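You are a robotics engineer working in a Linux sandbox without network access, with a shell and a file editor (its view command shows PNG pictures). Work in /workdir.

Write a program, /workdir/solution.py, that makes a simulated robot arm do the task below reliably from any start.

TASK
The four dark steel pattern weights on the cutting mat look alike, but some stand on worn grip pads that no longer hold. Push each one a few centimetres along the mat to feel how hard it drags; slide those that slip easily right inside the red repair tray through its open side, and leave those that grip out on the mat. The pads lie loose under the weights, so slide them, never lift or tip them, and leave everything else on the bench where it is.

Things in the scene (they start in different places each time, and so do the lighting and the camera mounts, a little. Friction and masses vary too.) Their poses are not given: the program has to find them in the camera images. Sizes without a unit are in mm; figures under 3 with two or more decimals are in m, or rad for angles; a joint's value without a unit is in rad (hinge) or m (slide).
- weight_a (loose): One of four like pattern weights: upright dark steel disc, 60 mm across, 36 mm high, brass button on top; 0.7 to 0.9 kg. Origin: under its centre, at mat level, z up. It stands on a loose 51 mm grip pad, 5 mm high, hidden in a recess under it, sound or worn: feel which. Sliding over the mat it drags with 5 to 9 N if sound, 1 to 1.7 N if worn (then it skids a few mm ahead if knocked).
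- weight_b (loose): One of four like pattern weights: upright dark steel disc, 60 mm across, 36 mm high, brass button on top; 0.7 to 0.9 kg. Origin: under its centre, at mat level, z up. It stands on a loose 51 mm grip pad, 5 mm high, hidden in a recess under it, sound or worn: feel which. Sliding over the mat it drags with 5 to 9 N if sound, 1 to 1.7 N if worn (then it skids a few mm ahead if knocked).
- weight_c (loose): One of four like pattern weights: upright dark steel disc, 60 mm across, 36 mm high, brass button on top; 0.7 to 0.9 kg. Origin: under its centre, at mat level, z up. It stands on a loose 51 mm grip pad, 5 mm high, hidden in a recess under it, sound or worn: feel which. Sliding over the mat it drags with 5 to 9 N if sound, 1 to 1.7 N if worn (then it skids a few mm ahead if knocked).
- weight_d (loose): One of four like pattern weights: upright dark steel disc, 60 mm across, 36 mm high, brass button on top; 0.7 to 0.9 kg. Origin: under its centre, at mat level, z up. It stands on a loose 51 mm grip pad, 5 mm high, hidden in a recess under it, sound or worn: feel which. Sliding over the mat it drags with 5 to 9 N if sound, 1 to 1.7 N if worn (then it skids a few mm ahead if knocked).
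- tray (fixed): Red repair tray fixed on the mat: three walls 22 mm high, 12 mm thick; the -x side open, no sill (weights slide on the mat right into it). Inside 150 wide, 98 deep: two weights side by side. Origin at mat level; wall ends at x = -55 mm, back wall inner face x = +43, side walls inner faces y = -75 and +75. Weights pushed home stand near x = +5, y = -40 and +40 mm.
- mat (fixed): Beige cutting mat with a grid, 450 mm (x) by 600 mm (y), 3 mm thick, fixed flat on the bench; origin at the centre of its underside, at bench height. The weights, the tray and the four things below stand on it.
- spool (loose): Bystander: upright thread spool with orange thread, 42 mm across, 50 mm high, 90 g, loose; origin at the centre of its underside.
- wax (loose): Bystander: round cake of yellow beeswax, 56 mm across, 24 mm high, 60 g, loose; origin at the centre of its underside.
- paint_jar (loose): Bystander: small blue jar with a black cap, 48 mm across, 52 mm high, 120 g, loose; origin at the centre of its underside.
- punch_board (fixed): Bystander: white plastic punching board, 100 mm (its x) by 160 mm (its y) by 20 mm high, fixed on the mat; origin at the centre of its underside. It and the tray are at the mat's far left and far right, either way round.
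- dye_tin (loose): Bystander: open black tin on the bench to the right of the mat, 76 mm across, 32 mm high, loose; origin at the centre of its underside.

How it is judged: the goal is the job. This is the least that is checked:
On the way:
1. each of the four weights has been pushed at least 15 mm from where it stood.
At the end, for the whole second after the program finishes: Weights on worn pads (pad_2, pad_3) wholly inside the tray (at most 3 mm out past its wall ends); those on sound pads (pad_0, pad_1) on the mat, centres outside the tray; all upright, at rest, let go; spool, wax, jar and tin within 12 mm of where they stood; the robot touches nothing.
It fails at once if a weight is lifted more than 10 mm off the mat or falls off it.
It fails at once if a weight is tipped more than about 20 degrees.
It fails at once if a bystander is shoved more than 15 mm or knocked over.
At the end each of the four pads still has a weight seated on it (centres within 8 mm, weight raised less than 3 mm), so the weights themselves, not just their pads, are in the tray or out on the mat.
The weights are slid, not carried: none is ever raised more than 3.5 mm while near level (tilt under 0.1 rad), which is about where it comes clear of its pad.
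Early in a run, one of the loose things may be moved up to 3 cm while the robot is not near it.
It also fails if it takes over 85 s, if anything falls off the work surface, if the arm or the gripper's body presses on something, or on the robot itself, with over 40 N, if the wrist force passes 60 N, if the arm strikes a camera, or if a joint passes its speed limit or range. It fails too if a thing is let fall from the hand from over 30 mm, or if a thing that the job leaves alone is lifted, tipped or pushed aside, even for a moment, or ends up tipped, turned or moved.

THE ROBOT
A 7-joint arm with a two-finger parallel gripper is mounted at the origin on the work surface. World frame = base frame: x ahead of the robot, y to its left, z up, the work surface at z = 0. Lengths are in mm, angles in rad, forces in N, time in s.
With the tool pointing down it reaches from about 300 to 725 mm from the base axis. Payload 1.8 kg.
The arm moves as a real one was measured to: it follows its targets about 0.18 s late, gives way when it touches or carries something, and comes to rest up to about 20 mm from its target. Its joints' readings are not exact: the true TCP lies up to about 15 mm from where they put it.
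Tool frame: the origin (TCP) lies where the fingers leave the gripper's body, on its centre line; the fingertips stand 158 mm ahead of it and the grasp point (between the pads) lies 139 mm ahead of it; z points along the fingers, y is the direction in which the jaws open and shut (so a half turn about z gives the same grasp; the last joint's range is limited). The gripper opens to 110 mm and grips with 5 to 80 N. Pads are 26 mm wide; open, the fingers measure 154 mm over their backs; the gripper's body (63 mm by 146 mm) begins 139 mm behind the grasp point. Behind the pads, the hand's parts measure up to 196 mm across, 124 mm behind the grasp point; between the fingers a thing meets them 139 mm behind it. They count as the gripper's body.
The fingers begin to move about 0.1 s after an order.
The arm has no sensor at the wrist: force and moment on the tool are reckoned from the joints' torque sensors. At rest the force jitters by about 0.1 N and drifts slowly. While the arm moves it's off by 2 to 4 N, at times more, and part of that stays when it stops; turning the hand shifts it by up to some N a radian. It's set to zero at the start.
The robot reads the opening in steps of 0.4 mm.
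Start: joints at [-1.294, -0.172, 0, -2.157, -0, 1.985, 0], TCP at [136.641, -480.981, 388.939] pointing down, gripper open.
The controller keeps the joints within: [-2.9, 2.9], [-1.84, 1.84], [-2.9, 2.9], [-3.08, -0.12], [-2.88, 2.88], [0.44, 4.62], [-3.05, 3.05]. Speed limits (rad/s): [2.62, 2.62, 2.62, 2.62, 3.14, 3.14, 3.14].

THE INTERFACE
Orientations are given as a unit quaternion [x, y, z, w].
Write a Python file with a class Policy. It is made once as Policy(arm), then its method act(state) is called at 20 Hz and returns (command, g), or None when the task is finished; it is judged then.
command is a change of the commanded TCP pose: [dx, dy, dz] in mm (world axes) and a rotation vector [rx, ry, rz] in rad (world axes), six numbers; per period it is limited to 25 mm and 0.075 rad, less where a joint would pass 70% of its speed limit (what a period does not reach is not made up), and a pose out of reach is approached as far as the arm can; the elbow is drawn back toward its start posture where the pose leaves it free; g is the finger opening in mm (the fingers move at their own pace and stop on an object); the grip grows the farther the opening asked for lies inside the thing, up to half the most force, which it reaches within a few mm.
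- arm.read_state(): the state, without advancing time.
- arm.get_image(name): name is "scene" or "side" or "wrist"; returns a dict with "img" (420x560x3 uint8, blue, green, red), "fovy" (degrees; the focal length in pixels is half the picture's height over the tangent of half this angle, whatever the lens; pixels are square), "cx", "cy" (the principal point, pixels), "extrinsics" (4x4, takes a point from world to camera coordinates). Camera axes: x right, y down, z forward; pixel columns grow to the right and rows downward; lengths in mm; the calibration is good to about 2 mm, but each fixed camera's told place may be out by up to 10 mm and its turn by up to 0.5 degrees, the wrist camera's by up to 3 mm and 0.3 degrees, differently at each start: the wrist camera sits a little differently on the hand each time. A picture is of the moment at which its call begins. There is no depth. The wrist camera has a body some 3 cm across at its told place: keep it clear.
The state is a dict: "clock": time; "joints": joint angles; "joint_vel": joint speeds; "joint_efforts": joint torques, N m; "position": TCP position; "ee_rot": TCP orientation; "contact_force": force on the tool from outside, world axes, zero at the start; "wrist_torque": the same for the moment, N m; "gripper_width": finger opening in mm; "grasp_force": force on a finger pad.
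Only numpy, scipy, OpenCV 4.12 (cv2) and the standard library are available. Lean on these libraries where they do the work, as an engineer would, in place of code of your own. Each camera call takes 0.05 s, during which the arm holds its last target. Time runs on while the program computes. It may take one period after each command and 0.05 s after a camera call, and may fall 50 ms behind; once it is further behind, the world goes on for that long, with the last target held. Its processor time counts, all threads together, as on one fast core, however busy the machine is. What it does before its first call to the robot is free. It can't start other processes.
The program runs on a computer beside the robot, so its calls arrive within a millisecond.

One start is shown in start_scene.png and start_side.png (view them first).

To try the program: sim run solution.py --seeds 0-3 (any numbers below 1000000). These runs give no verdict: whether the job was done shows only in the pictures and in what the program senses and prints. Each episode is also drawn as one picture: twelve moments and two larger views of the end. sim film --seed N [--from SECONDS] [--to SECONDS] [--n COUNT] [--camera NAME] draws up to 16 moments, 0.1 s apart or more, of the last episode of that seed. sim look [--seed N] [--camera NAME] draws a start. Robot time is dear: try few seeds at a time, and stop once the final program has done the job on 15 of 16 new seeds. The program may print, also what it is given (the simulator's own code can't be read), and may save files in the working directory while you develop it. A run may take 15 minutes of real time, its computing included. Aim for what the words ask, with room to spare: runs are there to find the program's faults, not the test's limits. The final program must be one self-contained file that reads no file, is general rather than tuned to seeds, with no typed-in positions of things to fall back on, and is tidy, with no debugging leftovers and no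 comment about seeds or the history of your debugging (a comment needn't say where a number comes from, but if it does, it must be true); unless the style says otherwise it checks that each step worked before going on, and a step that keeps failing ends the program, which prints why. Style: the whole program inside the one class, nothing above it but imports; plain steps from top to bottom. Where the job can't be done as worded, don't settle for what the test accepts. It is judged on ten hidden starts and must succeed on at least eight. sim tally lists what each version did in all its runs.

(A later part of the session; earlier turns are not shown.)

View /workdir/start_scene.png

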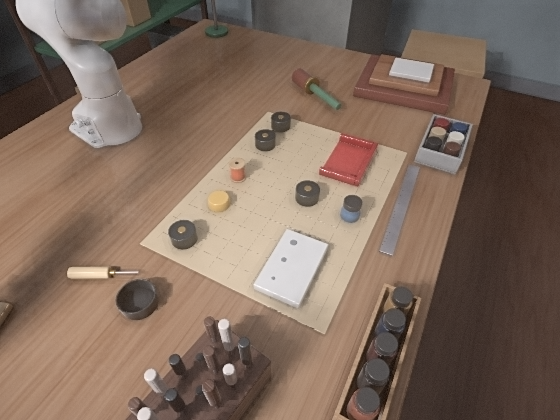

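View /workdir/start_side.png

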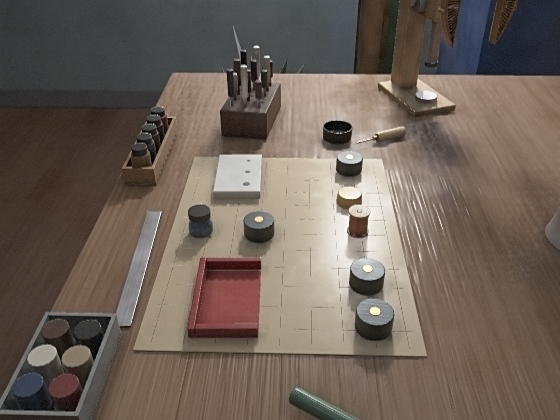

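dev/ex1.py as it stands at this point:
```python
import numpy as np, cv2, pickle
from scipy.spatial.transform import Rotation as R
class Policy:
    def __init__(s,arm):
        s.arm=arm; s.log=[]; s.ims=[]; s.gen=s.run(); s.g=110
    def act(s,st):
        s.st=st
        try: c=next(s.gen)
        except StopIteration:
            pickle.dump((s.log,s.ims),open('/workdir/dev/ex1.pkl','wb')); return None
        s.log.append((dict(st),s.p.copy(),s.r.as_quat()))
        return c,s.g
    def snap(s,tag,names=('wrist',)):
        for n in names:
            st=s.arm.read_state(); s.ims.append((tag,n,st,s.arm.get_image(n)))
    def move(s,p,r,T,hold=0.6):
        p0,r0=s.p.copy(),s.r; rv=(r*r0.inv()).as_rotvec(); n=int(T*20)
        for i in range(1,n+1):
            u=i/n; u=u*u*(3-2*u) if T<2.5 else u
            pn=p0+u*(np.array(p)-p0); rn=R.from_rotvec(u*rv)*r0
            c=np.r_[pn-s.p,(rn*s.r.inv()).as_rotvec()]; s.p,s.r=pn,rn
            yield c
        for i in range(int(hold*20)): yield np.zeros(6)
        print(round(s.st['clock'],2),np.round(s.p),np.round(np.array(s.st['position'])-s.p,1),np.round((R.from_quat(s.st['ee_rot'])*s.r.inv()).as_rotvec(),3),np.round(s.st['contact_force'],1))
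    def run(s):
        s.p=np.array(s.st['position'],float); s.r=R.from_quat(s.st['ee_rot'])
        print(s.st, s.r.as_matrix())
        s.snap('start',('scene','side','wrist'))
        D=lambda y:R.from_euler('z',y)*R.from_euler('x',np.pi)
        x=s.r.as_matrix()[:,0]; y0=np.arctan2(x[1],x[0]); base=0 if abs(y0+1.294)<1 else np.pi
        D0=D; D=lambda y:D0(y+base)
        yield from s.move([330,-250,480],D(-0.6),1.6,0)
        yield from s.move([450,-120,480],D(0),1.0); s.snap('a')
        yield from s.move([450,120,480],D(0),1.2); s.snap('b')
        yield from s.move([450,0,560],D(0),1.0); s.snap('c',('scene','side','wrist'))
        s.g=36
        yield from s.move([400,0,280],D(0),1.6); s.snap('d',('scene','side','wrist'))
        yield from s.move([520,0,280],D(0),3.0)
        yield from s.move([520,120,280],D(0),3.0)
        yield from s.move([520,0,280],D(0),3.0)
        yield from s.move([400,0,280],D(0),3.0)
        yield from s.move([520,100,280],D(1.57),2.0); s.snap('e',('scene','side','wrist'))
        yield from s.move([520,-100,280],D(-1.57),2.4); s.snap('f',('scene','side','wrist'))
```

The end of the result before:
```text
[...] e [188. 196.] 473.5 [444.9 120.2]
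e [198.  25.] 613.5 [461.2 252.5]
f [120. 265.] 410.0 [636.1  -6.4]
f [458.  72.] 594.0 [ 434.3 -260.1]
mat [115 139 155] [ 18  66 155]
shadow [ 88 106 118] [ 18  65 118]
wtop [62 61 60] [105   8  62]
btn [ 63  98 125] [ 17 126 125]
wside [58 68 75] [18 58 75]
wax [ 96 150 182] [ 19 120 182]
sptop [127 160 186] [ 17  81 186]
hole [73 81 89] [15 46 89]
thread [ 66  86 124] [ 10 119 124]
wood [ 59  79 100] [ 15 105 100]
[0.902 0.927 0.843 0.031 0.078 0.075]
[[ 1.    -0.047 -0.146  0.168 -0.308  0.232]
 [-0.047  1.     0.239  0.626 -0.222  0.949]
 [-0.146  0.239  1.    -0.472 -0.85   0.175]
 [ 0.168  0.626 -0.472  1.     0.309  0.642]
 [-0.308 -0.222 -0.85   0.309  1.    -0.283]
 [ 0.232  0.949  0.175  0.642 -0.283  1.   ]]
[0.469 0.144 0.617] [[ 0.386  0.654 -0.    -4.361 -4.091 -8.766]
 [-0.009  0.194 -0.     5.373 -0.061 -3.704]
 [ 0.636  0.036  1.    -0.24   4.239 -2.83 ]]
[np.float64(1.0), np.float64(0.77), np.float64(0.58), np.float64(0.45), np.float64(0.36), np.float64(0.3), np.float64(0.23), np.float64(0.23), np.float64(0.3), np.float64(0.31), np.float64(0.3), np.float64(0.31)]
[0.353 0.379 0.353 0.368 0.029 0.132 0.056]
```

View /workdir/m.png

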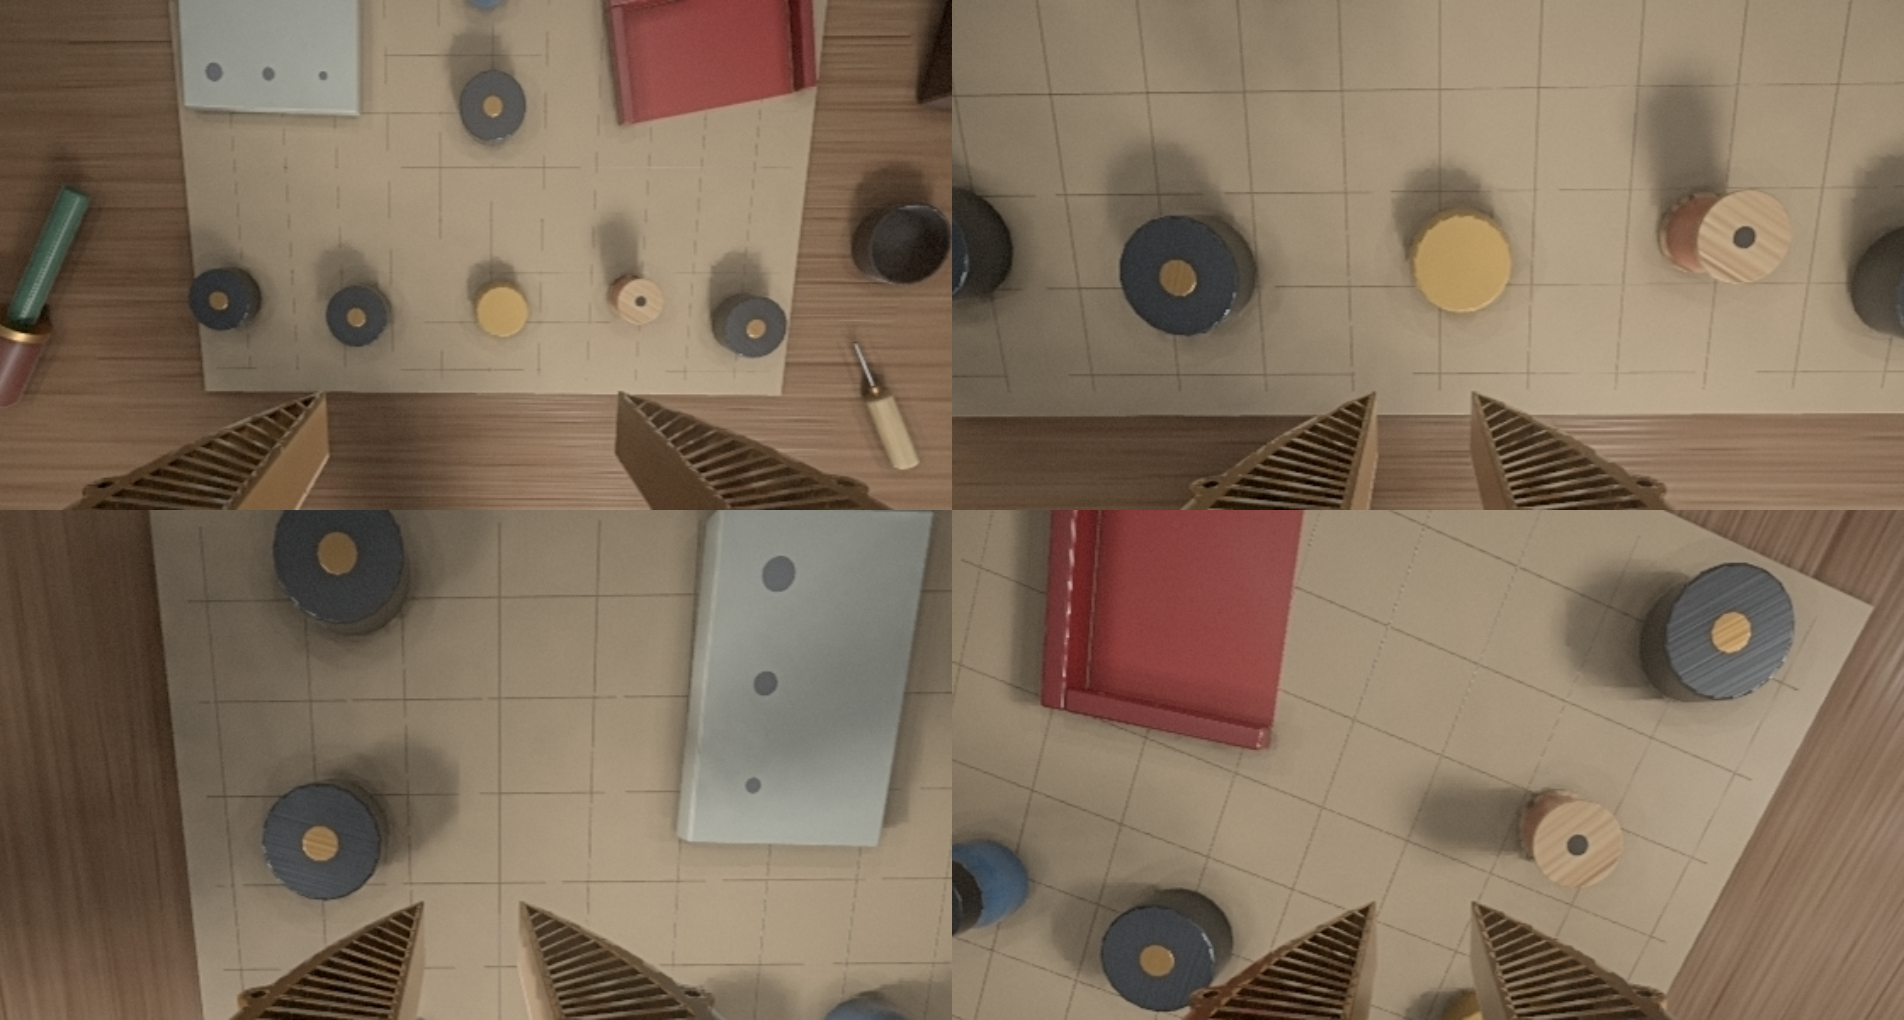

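```bash
cd /workdir; python3 - <<'E'
s=open('dev/ex1.py').read()
s=s[:s.index("        print(s.st, s.r")]+'''        D=lambda y:R.from_euler('z',y)*R.from_euler('x',np.pi)
        yield from s.move([520,0,620],D(0),2.4,0.4); s.snap('s')
        s.g=40
        yield from s.move([600,0,300],D(0),1.4,0.3); s.snap('h')
'''
s=s.replace("'/workdir/dev/ex1.pkl'","'/workdir/dev/sv_%d.pkl'%(time.time()*10)").replace("import numpy","import time, numpy")
open('dev/ex2.py','w').write(s)
E
sim run dev/ex2.py --seeds 0,2,3,4,5,6 | grep -v drawn; python3 - <<'E'
import pickle,glob,cv2,numpy as np
I=[[i[3]['img'] for i in pickle.load(open(f,'rb'))[1]] for f in sorted(glob.glob('/workdir/dev/sv_*'))]
print(len(I))
cv2.imwrite('/workdir/m.png',np.vstack([np.hstack([i[k][:340] for i in I[a:a+3]]) for k in(0,1) for a in (0,3)]))
E
```

View /workdir/m.png

```text
seed 0: ran (5.9 s)
  peaks (forces smoothed over 0.04 s; joint_speed as a share of its limit): {'wrist_N': 1.7, 'joint_speed': 0.3}
  printed:
    2.8 [520.   0. 620.] [ 3.4  0.7 -4.3] [ 0.01  -0.016  0.015] [-8.8 -4.4 -1.6]
    4.55 [600.   0. 300.] [ 0.3  0.5 -5.8] [0.018 0.014 0.015] [-9.5 -4.1 -0.4]
seed 2: ran (5.9 s)
  peaks (forces smoothed over 0.04 s; joint_speed as a share of its limit): {'wrist_N': 1.69, 'joint_speed': 0.3}
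  printed:
    2.8 [520.   0. 620.] [ 3.4  0.7 -4.3] [ 0.01  -0.016  0.015] [0.6 1.3 0.4]
    4.55 [600.   0. 300.] [ 0.3  0.5 -5.8] [0.018 0.014 0.015] [1.5 2.9 2.4]
seed 3: ran (5.9 s)
  peaks (forces smoothed over 0.04 s; joint_speed as a share of its limit): {'wrist_N': 1.69, 'joint_speed': 0.3}
  printed:
    2.8 [520.   0. 620.] [ 3.4  0.7 -4.3] [ 0.01  -0.016  0.015] [-3.  -1.5 -2. ]
    4.55 [600.   0. 300.] [ 0.3  0.5 -5.8] [0.018 0.014 0.015] [-3.9 -1.5 -0.1]
seed 4: ran (5.9 s)
  peaks (forces smoothed over 0.04 s; joint_speed as a share of its limit): {'wrist_N': 1.71, 'joint_speed': 0.3}
  printed:
    2.8 [520.   0. 620.] [ 3.4  0.7 -4.3] [ 0.01  -0.016  0.015] [4.9 0.7 0.4]
    4.55 [600.   0. 300.] [ 0.3  0.5 -5.8] [0.018 0.014 0.015] [5.9 0.  0.1]
seed 5: ran (5.9 s)
  peaks (forces smoothed over 0.04 s; joint_speed as a share of its limit): {'wrist_N': 1.7, 'joint_speed': 0.3}
  printed:
    2.8 [520.   0. 620.] [ 3.4  0.7 -4.3] [ 0.01  -0.016  0.015] [-2.  -5.4 -0.1]
    4.55 [600.   0. 300.] [ 0.3  0.5 -5.8] [0.018 0.014 0.015] [-0.4 -3.9  2.3]
seed 6: ran (5.9 s)
  peaks (forces smoothed over 0.04 s; joint_speed as a share of its limit): {'wrist_N': 1.7, 'joint_speed': 0.3}
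  printed:
    2.8 [520.   0. 620.] [ 3.4  0.7 -4.3] [ 0.01  -0.016  0.015] [-5.9 -1.5 -0.2]
    4.55 [600.   0. 300.] [ 0.3  0.5 -5.8] [0.018 0.014 0.015] [-6.3 -2.7 -0.1]
6 run
6
```

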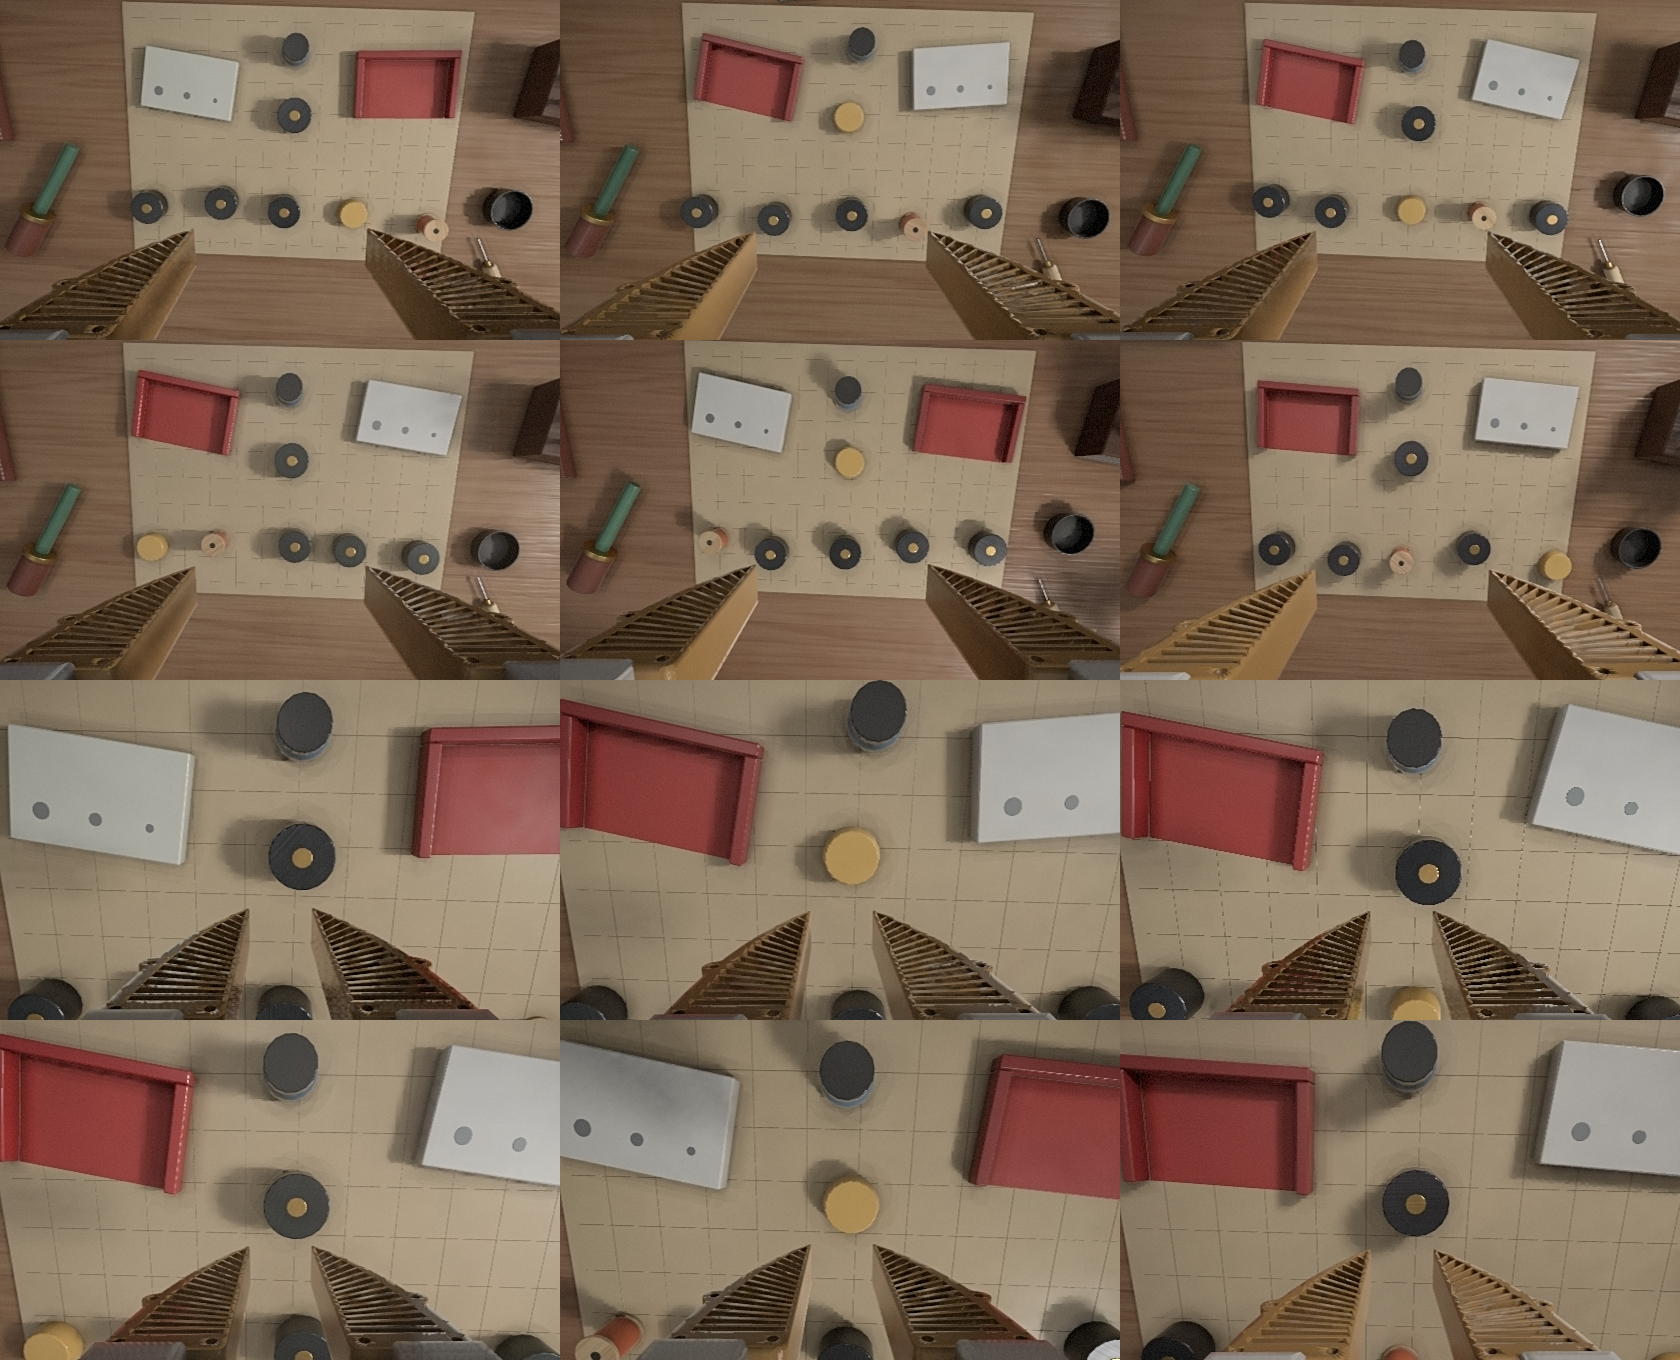

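```bash
cd /workdir; cat > solution.py <<'E'
import cv2
import numpy as np
from scipy import ndimage, optimize, sparse
from scipy.sparse.csgraph import dijkstra
from scipy.spatial import ConvexHull
from scipy.spatial.transform import Rotation


class Policy:
    """Feel how each pattern weight drags, and slide the slippery ones into the tray.

    The hand points down, jaws a little apart, and pushes a weight low down with the
    front edges of both fingers, which keep it centred. Nothing is ever gripped.
    A hand pose is [x, y, z, heading] of the point between the fingertips; the heading is
    the direction of pushing. Lengths are in mm, angles in rad, forces in N, times in s.
    """

    # The things
    WEIGHT_RADIUS, BUTTON_HEIGHT = 30.0, 37.0
    BYSTANDERS = {"spool": (21.0, 50.0), "wax": (28.0, 24.0), "jar": (24.0, 52.0)}  # radius, height
    TRAY_WALLS = ((49, 0, 6, 87), (0, 81, 55, 6), (0, -81, 55, 6))  # centre, half sizes
    SLOTS = ((0.0, 37.5), (0.0, -37.5))  # places for weights, in the tray's frame
    WORN_BELOW, SOUND_ABOVE = 2.7, 3.9  # a drag in between is felt again

    # The hand
    FINGER_LENGTH, OPENING = 158.0, 40.0
    FINGER_DISCS, FINGER_RADIUS = ((7, 26), (-7, 26), (7, -26), (-7, -26)), 8.0  # footprint
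    LAG = 0.2

    # The motions
    SURVEY_POSE = (490.0, 0.0, 470.0, 0.0)
    HOVER_HEIGHT, FEEL_HEIGHT, SLIDE_HEIGHT = 85.0, 8.0, 13.0
    STANDOFF, STROKE = 14.0, 32.0
    TRAVEL_SPEED, SLIDE_SPEED, FEEL_SPEED, TURN_RATE = 380.0, 90.0, 35.0, 1.3
    EARLY = 9.0  # a survey taken before this time may miss that something has been moved

    # The planner's lattice
    CELL, TURN = 7.5, np.pi / 16

    class Failure(Exception):
        """A step did not work."""

    def __init__(self, arm):
        self.arm = arm
        self.state = arm.read_state()
        self.target = self.hand()  # where the hand should be
        self.sent = self.target.copy()  # sum of the commands so far
        self.trim = np.zeros(4)  # makes up for the arm's standing error
        self.targets = [np.r_[self.state["clock"], self.target]]
        self.felt = []  # (hand pose, force) of every period

        self.mat_level, self.mat_touched = 3.0, False  # as the joint readings put it
        self.mat_colour = None
        self.mat_bounds = None
        self.weights = None
        self.places = {}  # bystanders: [x, y]; tray and board: [x, y, angle]
        self.seat = np.array([35.4, 0.0])  # centre of a pushed weight, in the hand's frame
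        self.steps = self.run()

    def act(self, state):
        self.state = state
        self.felt.append((self.hand(), np.array(state["contact_force"])))
        command = next(self.steps, None)
        return None if command is None else (command, self.OPENING)

    # ------------------------------------------------------------------ the job

    def run(self):
        try:
            yield from self.job()
            print("Done: all weights felt, the slippery ones are in the tray.")
        except self.Failure as failure:
            print("Stopped:", failure)
            yield from self.withdraw()
            yield from self.settle()

    def job(self):
        unfelt, worn, setbacks = [0, 1, 2, 3], [], 0
        while True:
            yield from self.survey()
            surveyed = self.state["clock"]
            waiting = [k for k in worn if not self.in_tray(k)]
            if not unfelt and not waiting:
                return
            try:
                if waiting:
                    k = waiting[0]
                    yield from self.get_behind(k, [])
                    yield from self.slide_home(k)
                else:
                    # Farthest first: the weights left standing are then behind the later routes.
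                    routes = {k: self.route(k) for k in unfelt} if len(worn) < len(self.SLOTS) else {}
                    k = max(unfelt, key=lambda j: len(routes.get(j, ())))
                    yield from self.get_behind(k, [routes[j] for j in routes if j != k])
                    slips = yield from self.feel(k)
                    unfelt.remove(k)
                    if slips:
                        worn.append(k)
                        if surveyed > self.EARLY:
                            yield from self.slide_home(k)
            except self.Failure as failure:
                setbacks += 1
                if setbacks > 3:
                    raise
                print("Trying again:", failure)
            yield from self.withdraw()

    def survey(self):
        """Look at the whole mat from above."""
        for shift in (0.0, -40.0, 40.0):
            yield from self.move([np.add(self.SURVEY_POSE, (shift, 0, 0, 0))], self.TRAVEL_SPEED)
            yield from self.wait(0.15)
            missing = self.look(whole=True)
            if not missing:
                break
        else:
            raise self.Failure("cannot find " + ", ".join(missing))
        if self.mat_bounds is None:
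            self.mat_bounds = self.known_mat()

    def get_behind(self, k, keep_clear):
        """Put the fingertips just above the mat, a little way behind weight k."""
        for _ in range(3):
            heading = self.best_heading(k, keep_clear)
            yield from self.move([self.pose_behind(k, heading, self.HOVER_HEIGHT)], self.TRAVEL_SPEED)
            yield from self.wait(0.2)
            before = self.discs()
            if f"weight {k}" not in self.look() and np.abs(self.discs() - before).max() < 15:
                break
        else:
            raise self.Failure(f"weight {k} is not where it was seen")
        above = 12.0 if self.mat_touched else 22.0
        yield from self.move([self.pose_behind(k, heading, self.HOVER_HEIGHT - 15),
                              self.pose_behind(k, heading, above)], 140.0)
        yield from self.touch_mat()
        self.look()
        yield from self.move([self.pose_behind(k, heading, self.FEEL_HEIGHT)], 80.0)
        yield from self.settle()

    def touch_mat(self):
        """Lower the fingertips until they meet the mat, to learn its height just here."""
        free = np.mean([force[2] for _, force in self.felt[-8:]])
        while self.state["contact_force"][2] - free < 6.0:
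            if self.target[2] < self.mat_level - 35:
                raise self.Failure("the fingers did not meet the mat")
            yield self.command(self.target - (0, 0, 1.2, 0))
        level = self.hand()[2]
        if abs(level - self.mat_level) > 20:
            raise self.Failure("the fingers came down on something")
        self.mat_level, self.mat_touched = level, True

    def feel(self, k):
        """Push weight k straight ahead; return whether it slips easily."""
        ahead = self.turned((1, 0), self.target[3])
        origin = self.weights[k].copy()
        free = [force[:2] @ ahead for _, force in self.felt[-25:]]
        loaded = []
        for stroke in (self.STROKE, 15.0):
            contact = self.weights[k] - self.turned(self.seat, self.target[3])
            first = len(self.felt)
            yield from self.move([np.r_[contact + stroke * ahead, self.target[2:]]], self.FEEL_SPEED, ramp=0.1)
            yield from self.wait(0.15)
            for pose, force in self.felt[first:]:
                travel = (pose[:2] - contact) @ ahead
                if travel < -5:
                    free.append(force[:2] @ ahead)
                elif travel > 6:
                    loaded.append(force[:2] @ ahead)
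            yield from self.settle()
            offset = self.find_pushed(k)
            if not loaded or np.linalg.norm(self.weights[k] - origin) < 22:
                raise self.Failure(f"weight {k} did not move as it was pushed")
            drag = np.mean(free) - np.mean(loaded)
            if not self.WORN_BELOW < drag < self.SOUND_ABOVE:
                break
        slips = drag < (self.WORN_BELOW + self.SOUND_ABOVE) / 2
        if slips:
            self.seat = offset
        print(f"Weight {k}: pushed {np.linalg.norm(self.weights[k] - origin):.0f} mm, "
              f"drag {drag:.1f} N, {'worn' if slips else 'sound'}.")
        return slips

    def slide_home(self, k):
        """Push weight k into the tray, looking and planning afresh after every short leg."""
        for _ in range(30):
            centre = self.target[:2] + self.turned(self.seat, self.target[3])
            route = self.route(k, np.r_[centre, self.target[3]])
            leg = route if len(route) <= 9 else route[:6]
            height = self.mat_level + self.SLIDE_HEIGHT
            poses = [np.r_[p[:2] - self.turned(self.seat, p[2]), height, p[2]] for p in leg]
            yield from self.move(poses, self.SLIDE_SPEED if leg is not route else 60.0, ramp=0.0)
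            if leg is route:
                yield from self.settle()
            self.find_pushed(k)
            if leg is route:
                break
        if not self.in_tray(k):
            raise self.Failure(f"weight {k} did not get into the tray")

    def find_pushed(self, k):
        """Check that weight k lies before the fingers; return its place in the hand's frame."""
        self.state = self.arm.read_state()
        hand = self.hand()
        self.weights[k] = hand[:2] + self.turned(self.seat, hand[3])
        if f"weight {k}" in self.look():
            raise self.Failure(f"lost sight of weight {k}")
        offset = self.turned(self.weights[k] - hand[:2], -hand[3])
        if np.any(np.abs(offset - self.seat) > (28, 16)):
            raise self.Failure(f"weight {k} slipped off the fingers")
        return offset

    def withdraw(self):
        """Back away from the weight, then rise clear of everything."""
        if self.target[2] < self.mat_level + self.HOVER_HEIGHT / 2:
            yield from self.move([self.target - np.r_[self.turned((13, 0), self.target[3]), 0, 0]], 80.0, ramp=0.1)
            yield from self.wait(0.15)
            yield from self.move([self.target + (0, 0, self.HOVER_HEIGHT, 0)], self.TRAVEL_SPEED, ramp=0.15)

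    def in_tray(self, k):
        x, y = self.local(self.weights[k], self.places["tray"])
        return -17 < x < 25 and abs(y) < 55

    # ------------------------------------------------------------------ moving

    def hand(self):
        axes = Rotation.from_quat(self.state["ee_rot"]).as_matrix()
        tip = self.state["position"] + self.FINGER_LENGTH * axes[:, 2]
        return np.r_[tip, np.arctan2(axes[1, 0], axes[0, 0])]

    def pose_behind(self, k, heading, height):
        place = self.weights[k] - self.turned(self.seat + (self.STANDOFF, 0), heading)
        return np.r_[place, self.mat_level + height, heading]

    def command(self, target):
        """One period's command; the trim integrates the error that the arm's lag does not explain."""
        now = self.state["clock"]
        self.target = np.array(target, float)
        self.targets = self.targets[-20:] + [np.r_[now, self.target]]
        times, *columns = np.transpose(self.targets)
        due = np.array([np.interp(now - self.LAG, times, column) for column in columns])
        error = due - self.hand()
        error[3] = (error[3] + np.pi) % (2 * np.pi) - np.pi
        speed = np.linalg.norm((self.target - due)[:3]) / self.LAG
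        limit = np.array([6, 6, 6, 0.02])
        self.trim += 0.13 * np.clip(error, -limit, limit) / (1 + (speed / 120) ** 4)
        change = self.target + self.trim - self.sent
        change /= max(1.0, np.linalg.norm(change[:3]) / 24, abs(change[3]) / 0.074)
        self.sent += change
        return np.r_[change[:3], 0, 0, change[3]]

    def move(self, poses, speed, ramp=0.35):
        """Go through the poses, taking `ramp` seconds to gather speed and to lose it."""
        path = np.vstack([self.target, poses])
        legs = np.diff(path, axis=0)
        spans = np.maximum(np.linalg.norm(legs[:, :3], axis=1) / speed, np.abs(legs[:, 3]) / self.TURN_RATE)
        times = np.r_[0, np.cumsum(spans + 1e-6)]
        periods = int(np.ceil(times[-1] / 0.05))
        pace = np.convolve(np.ones(periods), np.ones(1 + round(ramp / 0.05)))
        for t in np.cumsum(pace) / pace.sum() * times[-1]:
            yield self.command([np.interp(t, times, column) for column in path.T])
            if np.linalg.norm(self.felt[-1][1] - np.median([f for _, f in self.felt[-40:]], axis=0)) > 25:
                self.target = self.hand()
                raise self.Failure("the hand ran into something")

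    def wait(self, seconds):
        for _ in range(round(seconds / 0.05)):
            yield self.command(self.target)

    def settle(self):
        for _ in range(16):
            if np.linalg.norm((self.hand() - self.target)[:3]) < 2.0:
                return
            yield self.command(self.target)

    # ------------------------------------------------------------------ geometry

    @staticmethod
    def turned(points, angle):
        c, s = np.cos(angle), np.sin(angle)
        return np.asarray(points, float) @ np.array([[c, s], [-s, c]])

    def local(self, points, pose):
        return self.turned(points - pose[:2], -pose[2])

    @staticmethod
    def box_distance(points, x, y, half_x, half_y):
        dx, dy = np.abs(points[..., 0] - x) - half_x, np.abs(points[..., 1] - y) - half_y
        return np.hypot(np.maximum(dx, 0), np.maximum(dy, 0)) + np.minimum(np.maximum(dx, dy), 0)

    def distance(self, name, pose, points):
        """Signed distance, seen from above, from points to a thing standing at the pose."""
        if name in self.BYSTANDERS:
            return np.linalg.norm(points - pose, axis=-1) - self.BYSTANDERS[name][0]
        boxes = self.TRAY_WALLS if name == "tray" else ((0, 0, 50, 80),)
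        points = self.local(points, pose)
        return np.min([self.box_distance(points, *box) for box in boxes], axis=0)

    def discs(self):
        return np.vstack([self.weights] + [self.places[name] for name in self.BYSTANDERS])

    def known_mat(self):
        """Half planes that bound the things standing on the mat: all within them is mat."""
        rim = np.array([self.turned((1, 0), a) for a in np.arange(16) * np.pi / 8])
        radii = [self.WEIGHT_RADIUS] * 4 + [radius for radius, _ in self.BYSTANDERS.values()]
        points = [centre + radius * rim for centre, radius in zip(self.discs(), radii)]
        for name, half in (("tray", (55, 87)), ("board", (50, 80))):
            pose = self.places[name]
            points.append(pose[:2] + self.turned(np.sign(rim[2::4]) * half, pose[2]))
        return ConvexHull(np.vstack(points)).equations

    # ------------------------------------------------------------------ planning

    def room(self, k, centres, headings):
        """Clearance beyond a safety margin of weight k and the fingers behind it: [centre, heading]."""
        low, high = centres.min(axis=0) - 70, centres.max(axis=0) + 70
        grid = np.stack(np.mgrid[low[0]:high[0]:4, low[1]:high[1]:4], axis=-1)
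        fields = [self.distance(name, pose, grid) - (10 if name in self.BYSTANDERS else 0)
                  for name, pose in self.places.items()]
        fields += [np.linalg.norm(grid - self.weights[j], axis=-1) - self.WEIGHT_RADIUS
                   - (0 if self.in_tray(j) else 5) for j in range(4) if j != k]
        field = np.min(fields, axis=0)

        def at(points):
            return ndimage.map_coordinates(field, np.moveaxis((points - low) / 4, -1, 0), order=1)

        inside_mat = -(centres @ self.mat_bounds[:, :2].T + self.mat_bounds[:, 2]).max(axis=1)
        weight = np.minimum(at(centres) - self.WEIGHT_RADIUS, inside_mat - 15)
        room = np.repeat(weight[:, None], len(headings), axis=1)
        fingers = np.array([self.turned(self.FINGER_DISCS - self.seat, a) for a in headings])
        fits = weight > -10
        beside = at(centres[fits, None, None] + fingers).min(axis=-1) - self.FINGER_RADIUS
        room[fits] = np.minimum(room[fits], beside)
        wrist_turn = headings - np.arctan2(centres[:, 1], centres[:, 0])[:, None]
        return np.where(np.abs(wrist_turn) < 2.7, room, -np.inf)

    @staticmethod
    def toll(room):
        """Cost of a millimetre of travel with so much room."""
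        return 1 + (np.maximum(0, 18 - room) / 6) ** 2 + 10 * np.maximum(0, -room)

    def chart(self, k):
        """Poses [x, y, heading] of weight k, their cost to a free slot, and each one's next pose."""
        tray = self.places["tray"]
        corners = self.local(np.vstack([self.discs(), tray[:2]]), tray) / self.CELL
        low, high = np.floor(corners.min(axis=0)) - 9, np.ceil(corners.max(axis=0)) + 9
        cells = np.stack(np.mgrid[low[0]:high[0], low[1]:high[1]], axis=-1)
        centres = tray[:2] + self.turned(cells.reshape(-1, 2) * self.CELL, tray[2])
        turns = np.arange(-16, 17) * self.TURN
        room = self.room(k, centres, turns + tray[2]).reshape(*cells.shape[:2], -1)

        free = np.argwhere(room > -10)
        toll = self.toll(room[tuple(free.T)])
        number = np.full(np.add(room.shape, 4), -1)  # padded, so that any step can be looked up
        number[tuple(free.T + 2)] = np.arange(len(free))
        edges = []
        for dx, dy in [(i, j) for i in range(-2, 3) for j in range(-2, 3) if np.gcd(i, j) <= 1]:
            skew = np.abs(np.angle(complex(dx, dy) * np.exp(-1j * turns))) if dx or dy else 0 * turns
            starts = np.flatnonzero((skew < 0.33)[free[:, 2]])
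            for turn in (-1, 0, 1) if dx or dy else (-1, 1):
                ends = number[tuple((free[starts] + (dx + 2, dy + 2, turn + 2)).T)]
                a, b = starts[ends >= 0], ends[ends >= 0]
                length = self.CELL * np.hypot(dx, dy) * (1 + skew[free[a, 2]] ** 2) + 10 * abs(turn)
                edges.append((length * (toll[a] + toll[b]) / 2, b, a))
        cost, to, source = map(np.concatenate, zip(*edges))
        backwards = sparse.csr_matrix((cost, (to, source)), shape=(len(free), len(free)))

        others = self.local(np.delete(self.weights, k, axis=0), tray)
        goals = [number[(*np.round(np.divide(slot, self.CELL) - low + 2).astype(int), 18)]
                 for slot in self.SLOTS if np.linalg.norm(others - slot, axis=1).min() > 45]
        goals = [goal for goal in goals if goal >= 0]
        poses = np.c_[centres.reshape(cells.shape)[free[:, 0], free[:, 1]], turns[free[:, 2]] + tray[2]]
        if not goals:
            return poses, np.full(len(poses), np.inf), None
        cost, onward, _ = dijkstra(backwards, indices=goals, min_only=True, return_predecessors=True)
        return poses, cost, onward

    def route(self, k, start=None):
        """Smooth path of weight k into the tray, from the pose `start` or from where it stands."""
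        poses, cost, onward = self.chart(k)
        if start is None:
            miss = np.linalg.norm(poses[:, :2] - self.weights[k], axis=1)
        else:
            miss = np.linalg.norm((poses - start) * (1, 1, 40), axis=1)
        total = np.where(miss < 12, cost + 40 * miss, np.inf)
        if np.isinf(total.min()):
            if start is None:
                return np.zeros((0, 3))
            raise self.Failure(f"weight {k} has no clear way into the tray")
        nodes = [total.argmin()]
        while onward[nodes[-1]] >= 0:
            nodes.append(onward[nodes[-1]])
        path = poses[nodes]
        if start is not None:
            path = np.vstack([start, path[min(1, len(path) - 1):]])
        along = np.r_[0, np.cumsum(np.linalg.norm(np.diff(path, axis=0) * (1, 1, 50), axis=1))]
        even = np.linspace(0, along[-1], 2 + int(along[-1] / 10))
        path = np.transpose([np.interp(even, along, column) for column in path.T])
        padded = np.pad(path, ((4, 4), (0, 0)), mode="reflect", reflect_type="odd")
        return ndimage.gaussian_filter1d(padded, 1.0, axis=0)[5:-4]

    def best_heading(self, k, keep_clear):
        """The push that has room, keeps off the other weights' routes and leads on to the tray."""
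        poses, cost, _ = self.chart(k)
        headings = np.arange(-16, 17) * self.TURN + self.places["tray"][2]
        travel = np.linspace(-self.STANDOFF, self.STROKE + 5, 6)
        centres = np.array([self.weights[k] + np.outer(travel, self.turned((1, 0), a)) for a in headings])
        room = self.room(k, centres.reshape(-1, 2), headings).reshape(len(headings), len(travel), -1)
        scores = []
        for i, heading in enumerate(headings):
            end = self.weights[k] + self.turned((self.STROKE, 0), heading)
            near = (np.abs(poses[:, 2] - heading) < 0.01) & (np.linalg.norm(poses[:, :2] - end, axis=1) < 6)
            score = 20 * self.toll(room[i, :, i]).sum() + 25 * abs(heading)
            score += 0.5 * min(cost[near].min(initial=np.inf), 6000)
            for route in keep_clear:
                gap = np.linalg.norm(route[:, :2] - end, axis=1).min(initial=np.inf)
                score += 0.3 * max(0, 90 - gap) ** 2
            scores.append(score if room[i, :, i].min() > -8 else np.inf)
        if np.isinf(min(scores)):
            raise self.Failure(f"there is no room to push weight {k}")
        return headings[np.argmin(scores)]

    # ------------------------------------------------------------------ seeing

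    def look(self, whole=False):
        """Update the map from a wrist picture; return the names of the things not seen in it."""
        self.state = self.arm.read_state()
        view = self.arm.get_image("wrist")
        focal = view["img"].shape[0] / 2 / np.tan(np.radians(view["fovy"]) / 2)
        lens = np.array([[focal, 0, view["cx"]], [0, focal, view["cy"]], [0, 0, 1]])
        self.camera = lens @ np.asarray(view["extrinsics"])[:3]
        self.unhidden = self.beside_hand(view["img"].shape[:2])

        colour = np.log(cv2.GaussianBlur(view["img"], (0, 0), 0.8).astype(np.float32) + 4)
        if self.mat_colour is None:
            self.mat_colour = np.median(colour[20:220, 160:400], axis=(0, 1))
        blue, green, red = cv2.split(colour - self.mat_colour)
        grey = (red - blue < -0.13) & (red - green < 0.05)
        dark = green < -0.4
        masks = {"tray": (red - green > 0.3) & (green - blue < 0.05),
                 "board": grey & (green > -0.5),
                 "wax": (green - blue > 0.14) & (red - green < 0.2) & (green > -0.5),
                 "jar": grey & (green < -0.15)}

        missing = []
        buttons = self.spots(~grey, 9.0, self.BUTTON_HEIGHT, grey, (14, 19, 24))
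        if self.weights is None:
            if len(buttons) != 4:
                return ["four weights"]
            self.weights = np.array(buttons)
        gaps = np.linalg.norm(self.weights[:, None] - np.reshape(buttons, (-1, 2)), axis=2)
        matches = {k: j for k, j in zip(*optimize.linear_sum_assignment(np.minimum(gaps, 60))) if gaps[k, j] < 50}
        for k in range(4):
            if k in matches:
                self.weights[k] = buttons[matches[k]]
            else:
                missing.append(f"weight {k}")

        found = {name: self.fit(name, mask, whole) for name, mask in masks.items() if whole or name != "board"}
        hub = green - cv2.medianBlur(np.uint8(np.clip(green * 60 + 180, 0, 255)), 31) / 60 + 3 < -0.3
        holes = self.spots(hub, 4.5, self.BYSTANDERS["spool"][1], ~grey & ~dark & (red - green < 0.2), (9, 13, 17))
        if "spool" in self.places:
            holes = [hole for hole in holes if np.linalg.norm(hole - self.places["spool"]) < 50]
        found["spool"] = holes[0] if len(holes) == 1 else None
        for name, pose in found.items():
            if pose is None:
                missing.append(name)
            else:
                self.places[name] = pose
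        return missing

    def beside_hand(self, shape):
        """Mask of the pixels that show neither the fingers nor the picture's border."""
        hidden = np.ones(shape, np.uint8)
        hidden[1:int(0.8 * shape[0]), 1:-1] = 0
        turn = Rotation.from_quat(self.state["ee_rot"])
        gap = self.state["gripper_width"] / 2
        for side in (1, -1):
            corners = [(x, side * (gap + y), z) for x in (-14, 14)
                       for y, z in ((0, self.FINGER_LENGTH), (4, self.FINGER_LENGTH), (0, 20), (48, 20))]
            pixels = self.project(self.state["position"] + turn.apply(corners))
            cv2.fillConvexPoly(hidden, cv2.convexHull(np.int32(pixels)), 1)
        return cv2.dilate(hidden, np.ones((11, 11), np.uint8)) == 0

    def project(self, points):
        pixels = points @ self.camera[:, :3].T + self.camera[:, 3]
        return pixels[:, :2] / pixels[:, 2:]

    def unproject(self, pixels, height):
        """Where the rays through the pixels pass a height above the mat."""
        plane = np.c_[self.camera[:, :2], self.camera[:, 2] * (self.mat_level + height) + self.camera[:, 3]]
        return cv2.perspectiveTransform(np.float64(pixels).reshape(-1, 1, 2), np.linalg.inv(plane))[:, 0]

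    def blobs(self, mask, height):
        """Each patch of the mask: its outline in pixels, and its centre and radius at a height."""
        outlines, tree = cv2.findContours(np.uint8(mask & self.unhidden), cv2.RETR_CCOMP, cv2.CHAIN_APPROX_NONE)
        for outline, links in zip(outlines, tree[0] if outlines else ()):
            if links[3] < 0 and len(outline) >= 6:
                moments = cv2.moments(np.float32(self.unproject(outline, height)))
                if moments["m00"] > 1:
                    centre = np.array([moments["m10"], moments["m01"]]) / moments["m00"]
                    yield outline[:, 0], centre, np.sqrt(moments["m00"] / np.pi)

    def spots(self, mask, radius, height, surround, ring_radii):
        """Centres of the round patches of the mask that lie ringed by `surround`."""
        angles = np.arange(24) * np.pi / 12
        ring = np.vstack([r * np.c_[np.cos(angles), np.sin(angles)] for r in ring_radii])
        centres = []
        for outline, centre, size in self.blobs(mask, height):
            if 0.55 * radius < size < 1.45 * radius:
                pixels = self.project(np.c_[centre + ring, np.full(len(ring), self.mat_level + height)])
                u, v = np.clip(np.round(pixels).astype(int), 0, np.subtract(mask.shape[::-1], 1)).T
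                seen = self.unhidden[v, u]
                compact = np.linalg.norm(self.unproject(outline, height) - centre, axis=1).max() < 1.5 * size
                if compact and seen.mean() > 0.65 and surround[v, u][seen].mean() > 0.85:
                    centres.append(centre)
        return centres

    def fit(self, name, mask, whole):
        """Pose at which a thing's silhouette best matches a patch of the mask, or None."""
        radius, height = {**self.BYSTANDERS, "tray": (78.0, 22.0), "board": (71.0, 20.0)}[name]
        mask = cv2.morphologyEx(np.uint8(mask), cv2.MORPH_OPEN, np.ones((3, 3), np.uint8)) > 0
        true_edge = cv2.erode(np.uint8(self.unhidden), np.ones((3, 3), np.uint8)) > 0
        known = self.places.get(name)
        best, best_share = None, 0.6
        for outline, centre, size in self.blobs(mask, height / 2):
            if name in self.BYSTANDERS:
                if not 0.8 * radius < size < 1.5 * radius or np.linalg.norm(self.weights - centre, axis=1).min() < 35:
                    continue
                if known is not None and np.linalg.norm(centre - known) > 50:
                    continue
                guess = centre
            elif known is not None and size > 25 and np.linalg.norm(centre - known[:2]) < 90:
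                guess = known
            elif whole and 0.8 * radius < size < 1.3 * radius:
                angle = np.radians(cv2.minAreaRect(np.float32(self.unproject(outline, height / 2)))[2])
                guess = np.r_[centre, (angle + np.pi / 4) % (np.pi / 2) - np.pi / 4]
            else:
                continue
            outline = outline[true_edge[outline[:, 1], outline[:, 0]]]
            if len(outline) < 30:
                continue
            outline = outline[::1 + len(outline) // 120]
            rays = np.array([self.unproject(outline, h) for h in np.linspace(0, height, 6)])
            # Where a weight hides the thing, the patch's edge is not the thing's own.
            rays = rays[:, np.linalg.norm(rays[:, :, None] - self.weights, axis=3).min(axis=(0, 2)) > 36]
            if rays.shape[1] < 20:
                continue

            def misses(pose):
                miss = self.distance(name, pose, rays).min(axis=0)
                if name == "tray":
                    miss = np.minimum(miss, self.box_distance(self.local(rays[0], pose), 0, 0, 55, 87))
                return miss

            scale = np.array([1, 1, 150])[:len(guess)]
            pose = optimize.least_squares(lambda p: np.r_[misses(p), 0.2 * scale * (p - guess)], guess,
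                                          loss="soft_l1", f_scale=1.5, x_scale=1 / scale, max_nfev=15).x
            share = np.mean(np.abs(misses(pose)) < 4)
            if share > best_share:
                best, best_share = pose, share
        return best
E
cat > dev/tv.py <<'E'
import sys,pickle,glob,time,numpy as np,cv2
sys.path.insert(0,'/workdir')
from solution import Policy
np.set_printoptions(precision=2,suppress=True,linewidth=200)
class A:
    def read_state(s): return s.st
    def get_image(s,n): return s.im
out=[]
for f in sorted(glob.glob('dev/sv_*')):
    log,ims=pickle.load(open(f,'rb')); a=A(); a.st=ims[0][2]; p=Policy(a)
    for i,(t,n,st,im) in enumerate(ims):
        a.st,a.im=st,im; t0=time.time(); m=p.look(i==0); print(t,m,round(time.time()-t0,3),p.weights.round().tolist(),{k:v.round(2 ).tolist() for k,v in p.places.items()})
        v=im['img'].copy(); v[~p.unhidden]//=2; 
        if i==1: out.append(v)
        if i==0 and not m:
            p.mat_bounds=p.known_mat(); t0=time.time(); r={k:p.route(k) for k in range(4)}; t1=time.time()
            print('  ',[len(x) for x in r.values()],round(t1-t0,2),np.array([p.best_heading(k,[r[j] for j in r if j!=k]) for k in r]),round(time.time()-t1,2))
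cv2.imwrite('m.png',np.hstack(out[:3]))
E
OMP_NUM_THREADS=1 python3 dev/tv.py
```

View /workdir/m.png

```text
s ['jar'] 0.205 [[459.0, -10.0], [463.0, 242.0], [473.0, 106.0], [631.0, -24.0]] {'tray': [686.22, -218.02, 0.01], 'board': [682.69, 161.72, -0.15], 'wax': [451.46, -144.52], 'spool': [432.93, -283.47]}
h ['weight 0', 'weight 1', 'weight 2', 'wax', 'spool'] 0.082 [[459.0, -10.0], [463.0, 242.0], [473.0, 106.0], [629.0, -16.0]] {'tray': [687.72, -212.77, 0.03], 'board': [682.69, 161.72, -0.15], 'wax': [451.46, -144.52], 'spool': [432.93, -283.47], 'jar': [733.57, -12.51]}
s [] 0.123 [[442.0, 120.0], [454.0, -24.0], [462.0, -268.0], [454.0, 261.0]] {'tray': [691.8, 163.63, -0.21], 'board': [700.19, -207.88, 0.07], 'wax': [628.14, -13.88], 'jar': [457.14, -450.09], 'spool': [432.51, -138.44]}
   [29, 37, 64, 29] 1.02 [ 1.36  1.56  0.97 -0.4 ] 1.29
h ['weight 0', 'weight 1', 'weight 2', 'weight 3', 'jar', 'spool'] 0.071 [[442.0, 120.0], [454.0, -24.0], [462.0, -268.0], [454.0, 261.0]] {'tray': [688.71, 173.35, -0.2], 'board': [700.19, -207.88, 0.07], 'wax': [627.54, -6.34], 'jar': [457.14, -450.09], 'spool': [432.51, -138.44]}
s ['jar'] 0.084 [[451.0, -280.0], [457.0, 125.0], [474.0, 239.0], [617.0, -32.0]] {'tray': [685.01, 160.74, -0.18], 'board': [695.14, -215.62, -0.2], 'wax': [460.52, -22.31], 'spool': [454.37, -152.62]}
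h ['weight 0', 'weight 1', 'weight 2', 'wax', 'spool'] 0.053 [[451.0, -280.0], [457.0, 125.0], [474.0, 239.0], [615.0, -22.0]] {'tray': [681.34, 172.28, -0.17], 'board': [695.14, -215.62, -0.2], 'wax': [460.52, -22.31], 'spool': [454.37, -152.62], 'jar': [723.52, -4.53]}
s [] 0.253 [[451.0, -264.0], [463.0, -130.0], [470.0, -29.0], [622.0, -20.0]] {'tray': [699.76, 169.32, -0.18], 'board': [697.98, -220.82, -0.15], 'wax': [461.72, 238.98], 'jar': [463.93, -405.6], 'spool': [473.13, 118.91]}
   [69, 57, 38, 38] 0.65 [1.39 0.8  1.58 1.19] 0.79
h ['weight 0', 'weight 1', 'weight 2', 'wax', 'jar', 'spool'] 0.047 [[451.0, -264.0], [463.0, -130.0], [470.0, -29.0], [621.0, -11.0]] {'tray': [696.65, 179.64, -0.17], 'board': [697.98, -220.82, -0.15], 'wax': [461.72, 238.98], 'jar': [463.93, -405.6], 'spool': [473.13, 118.91]}
s [] 0.131 [[453.0, 125.0], [457.0, -12.0], [468.0, -275.0], [470.0, -135.0]] {'tray': [687.99, -221.41, -0.1], 'board': [700.51, 175.61, -0.2], 'wax': [620.9, -14.11], 'jar': [732.3, -13.97], 'spool': [476.29, 231.19]}
   [50, 36, 25, 27] 0.36 [-1.47 -1.47  0.1  -0.89] 0.65
h ['weight 0', 'weight 1', 'weight 2', 'weight 3', 'spool'] 0.07 [[453.0, 125.0], [457.0, -12.0], [468.0, -275.0], [470.0, -135.0]] {'tray': [688.35, -215.51, -0.09], 'board': [700.51, 175.61, -0.2], 'wax': [618.08, -7.05], 'jar': [728.44, -0.24], 'spool': [476.29, 231.19]}
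s [] 0.088 [[443.0, 101.0], [460.0, 228.0], [467.0, -138.0], [626.0, -19.0]] {'tray': [691.14, 164.58, -0.07], 'board': [705.12, -216.65, -0.08], 'wax': [433.81, -300.12], 'jar': [475.87, -432.03], 'spool': [442.4, -4.81]}
   [29, 26, 48, 36] 0.56 [ 0.91 -0.26  1.11  1.5 ] 0.85
h ['weight 0', 'weight 1', 'weight 2', 'wax', 'jar', 'spool'] 0.047 [[443.0, 101.0], [460.0, 228.0], [467.0, -138.0], [624.0, -10.0]] {'tray': [687.93, 175.53, -0.06], 'board': [705.12, -216.65, -0.08], 'wax': [433.81, -300.12], 'jar': [475.87, -432.03], 'spool': [442.4, -4.81]}
```

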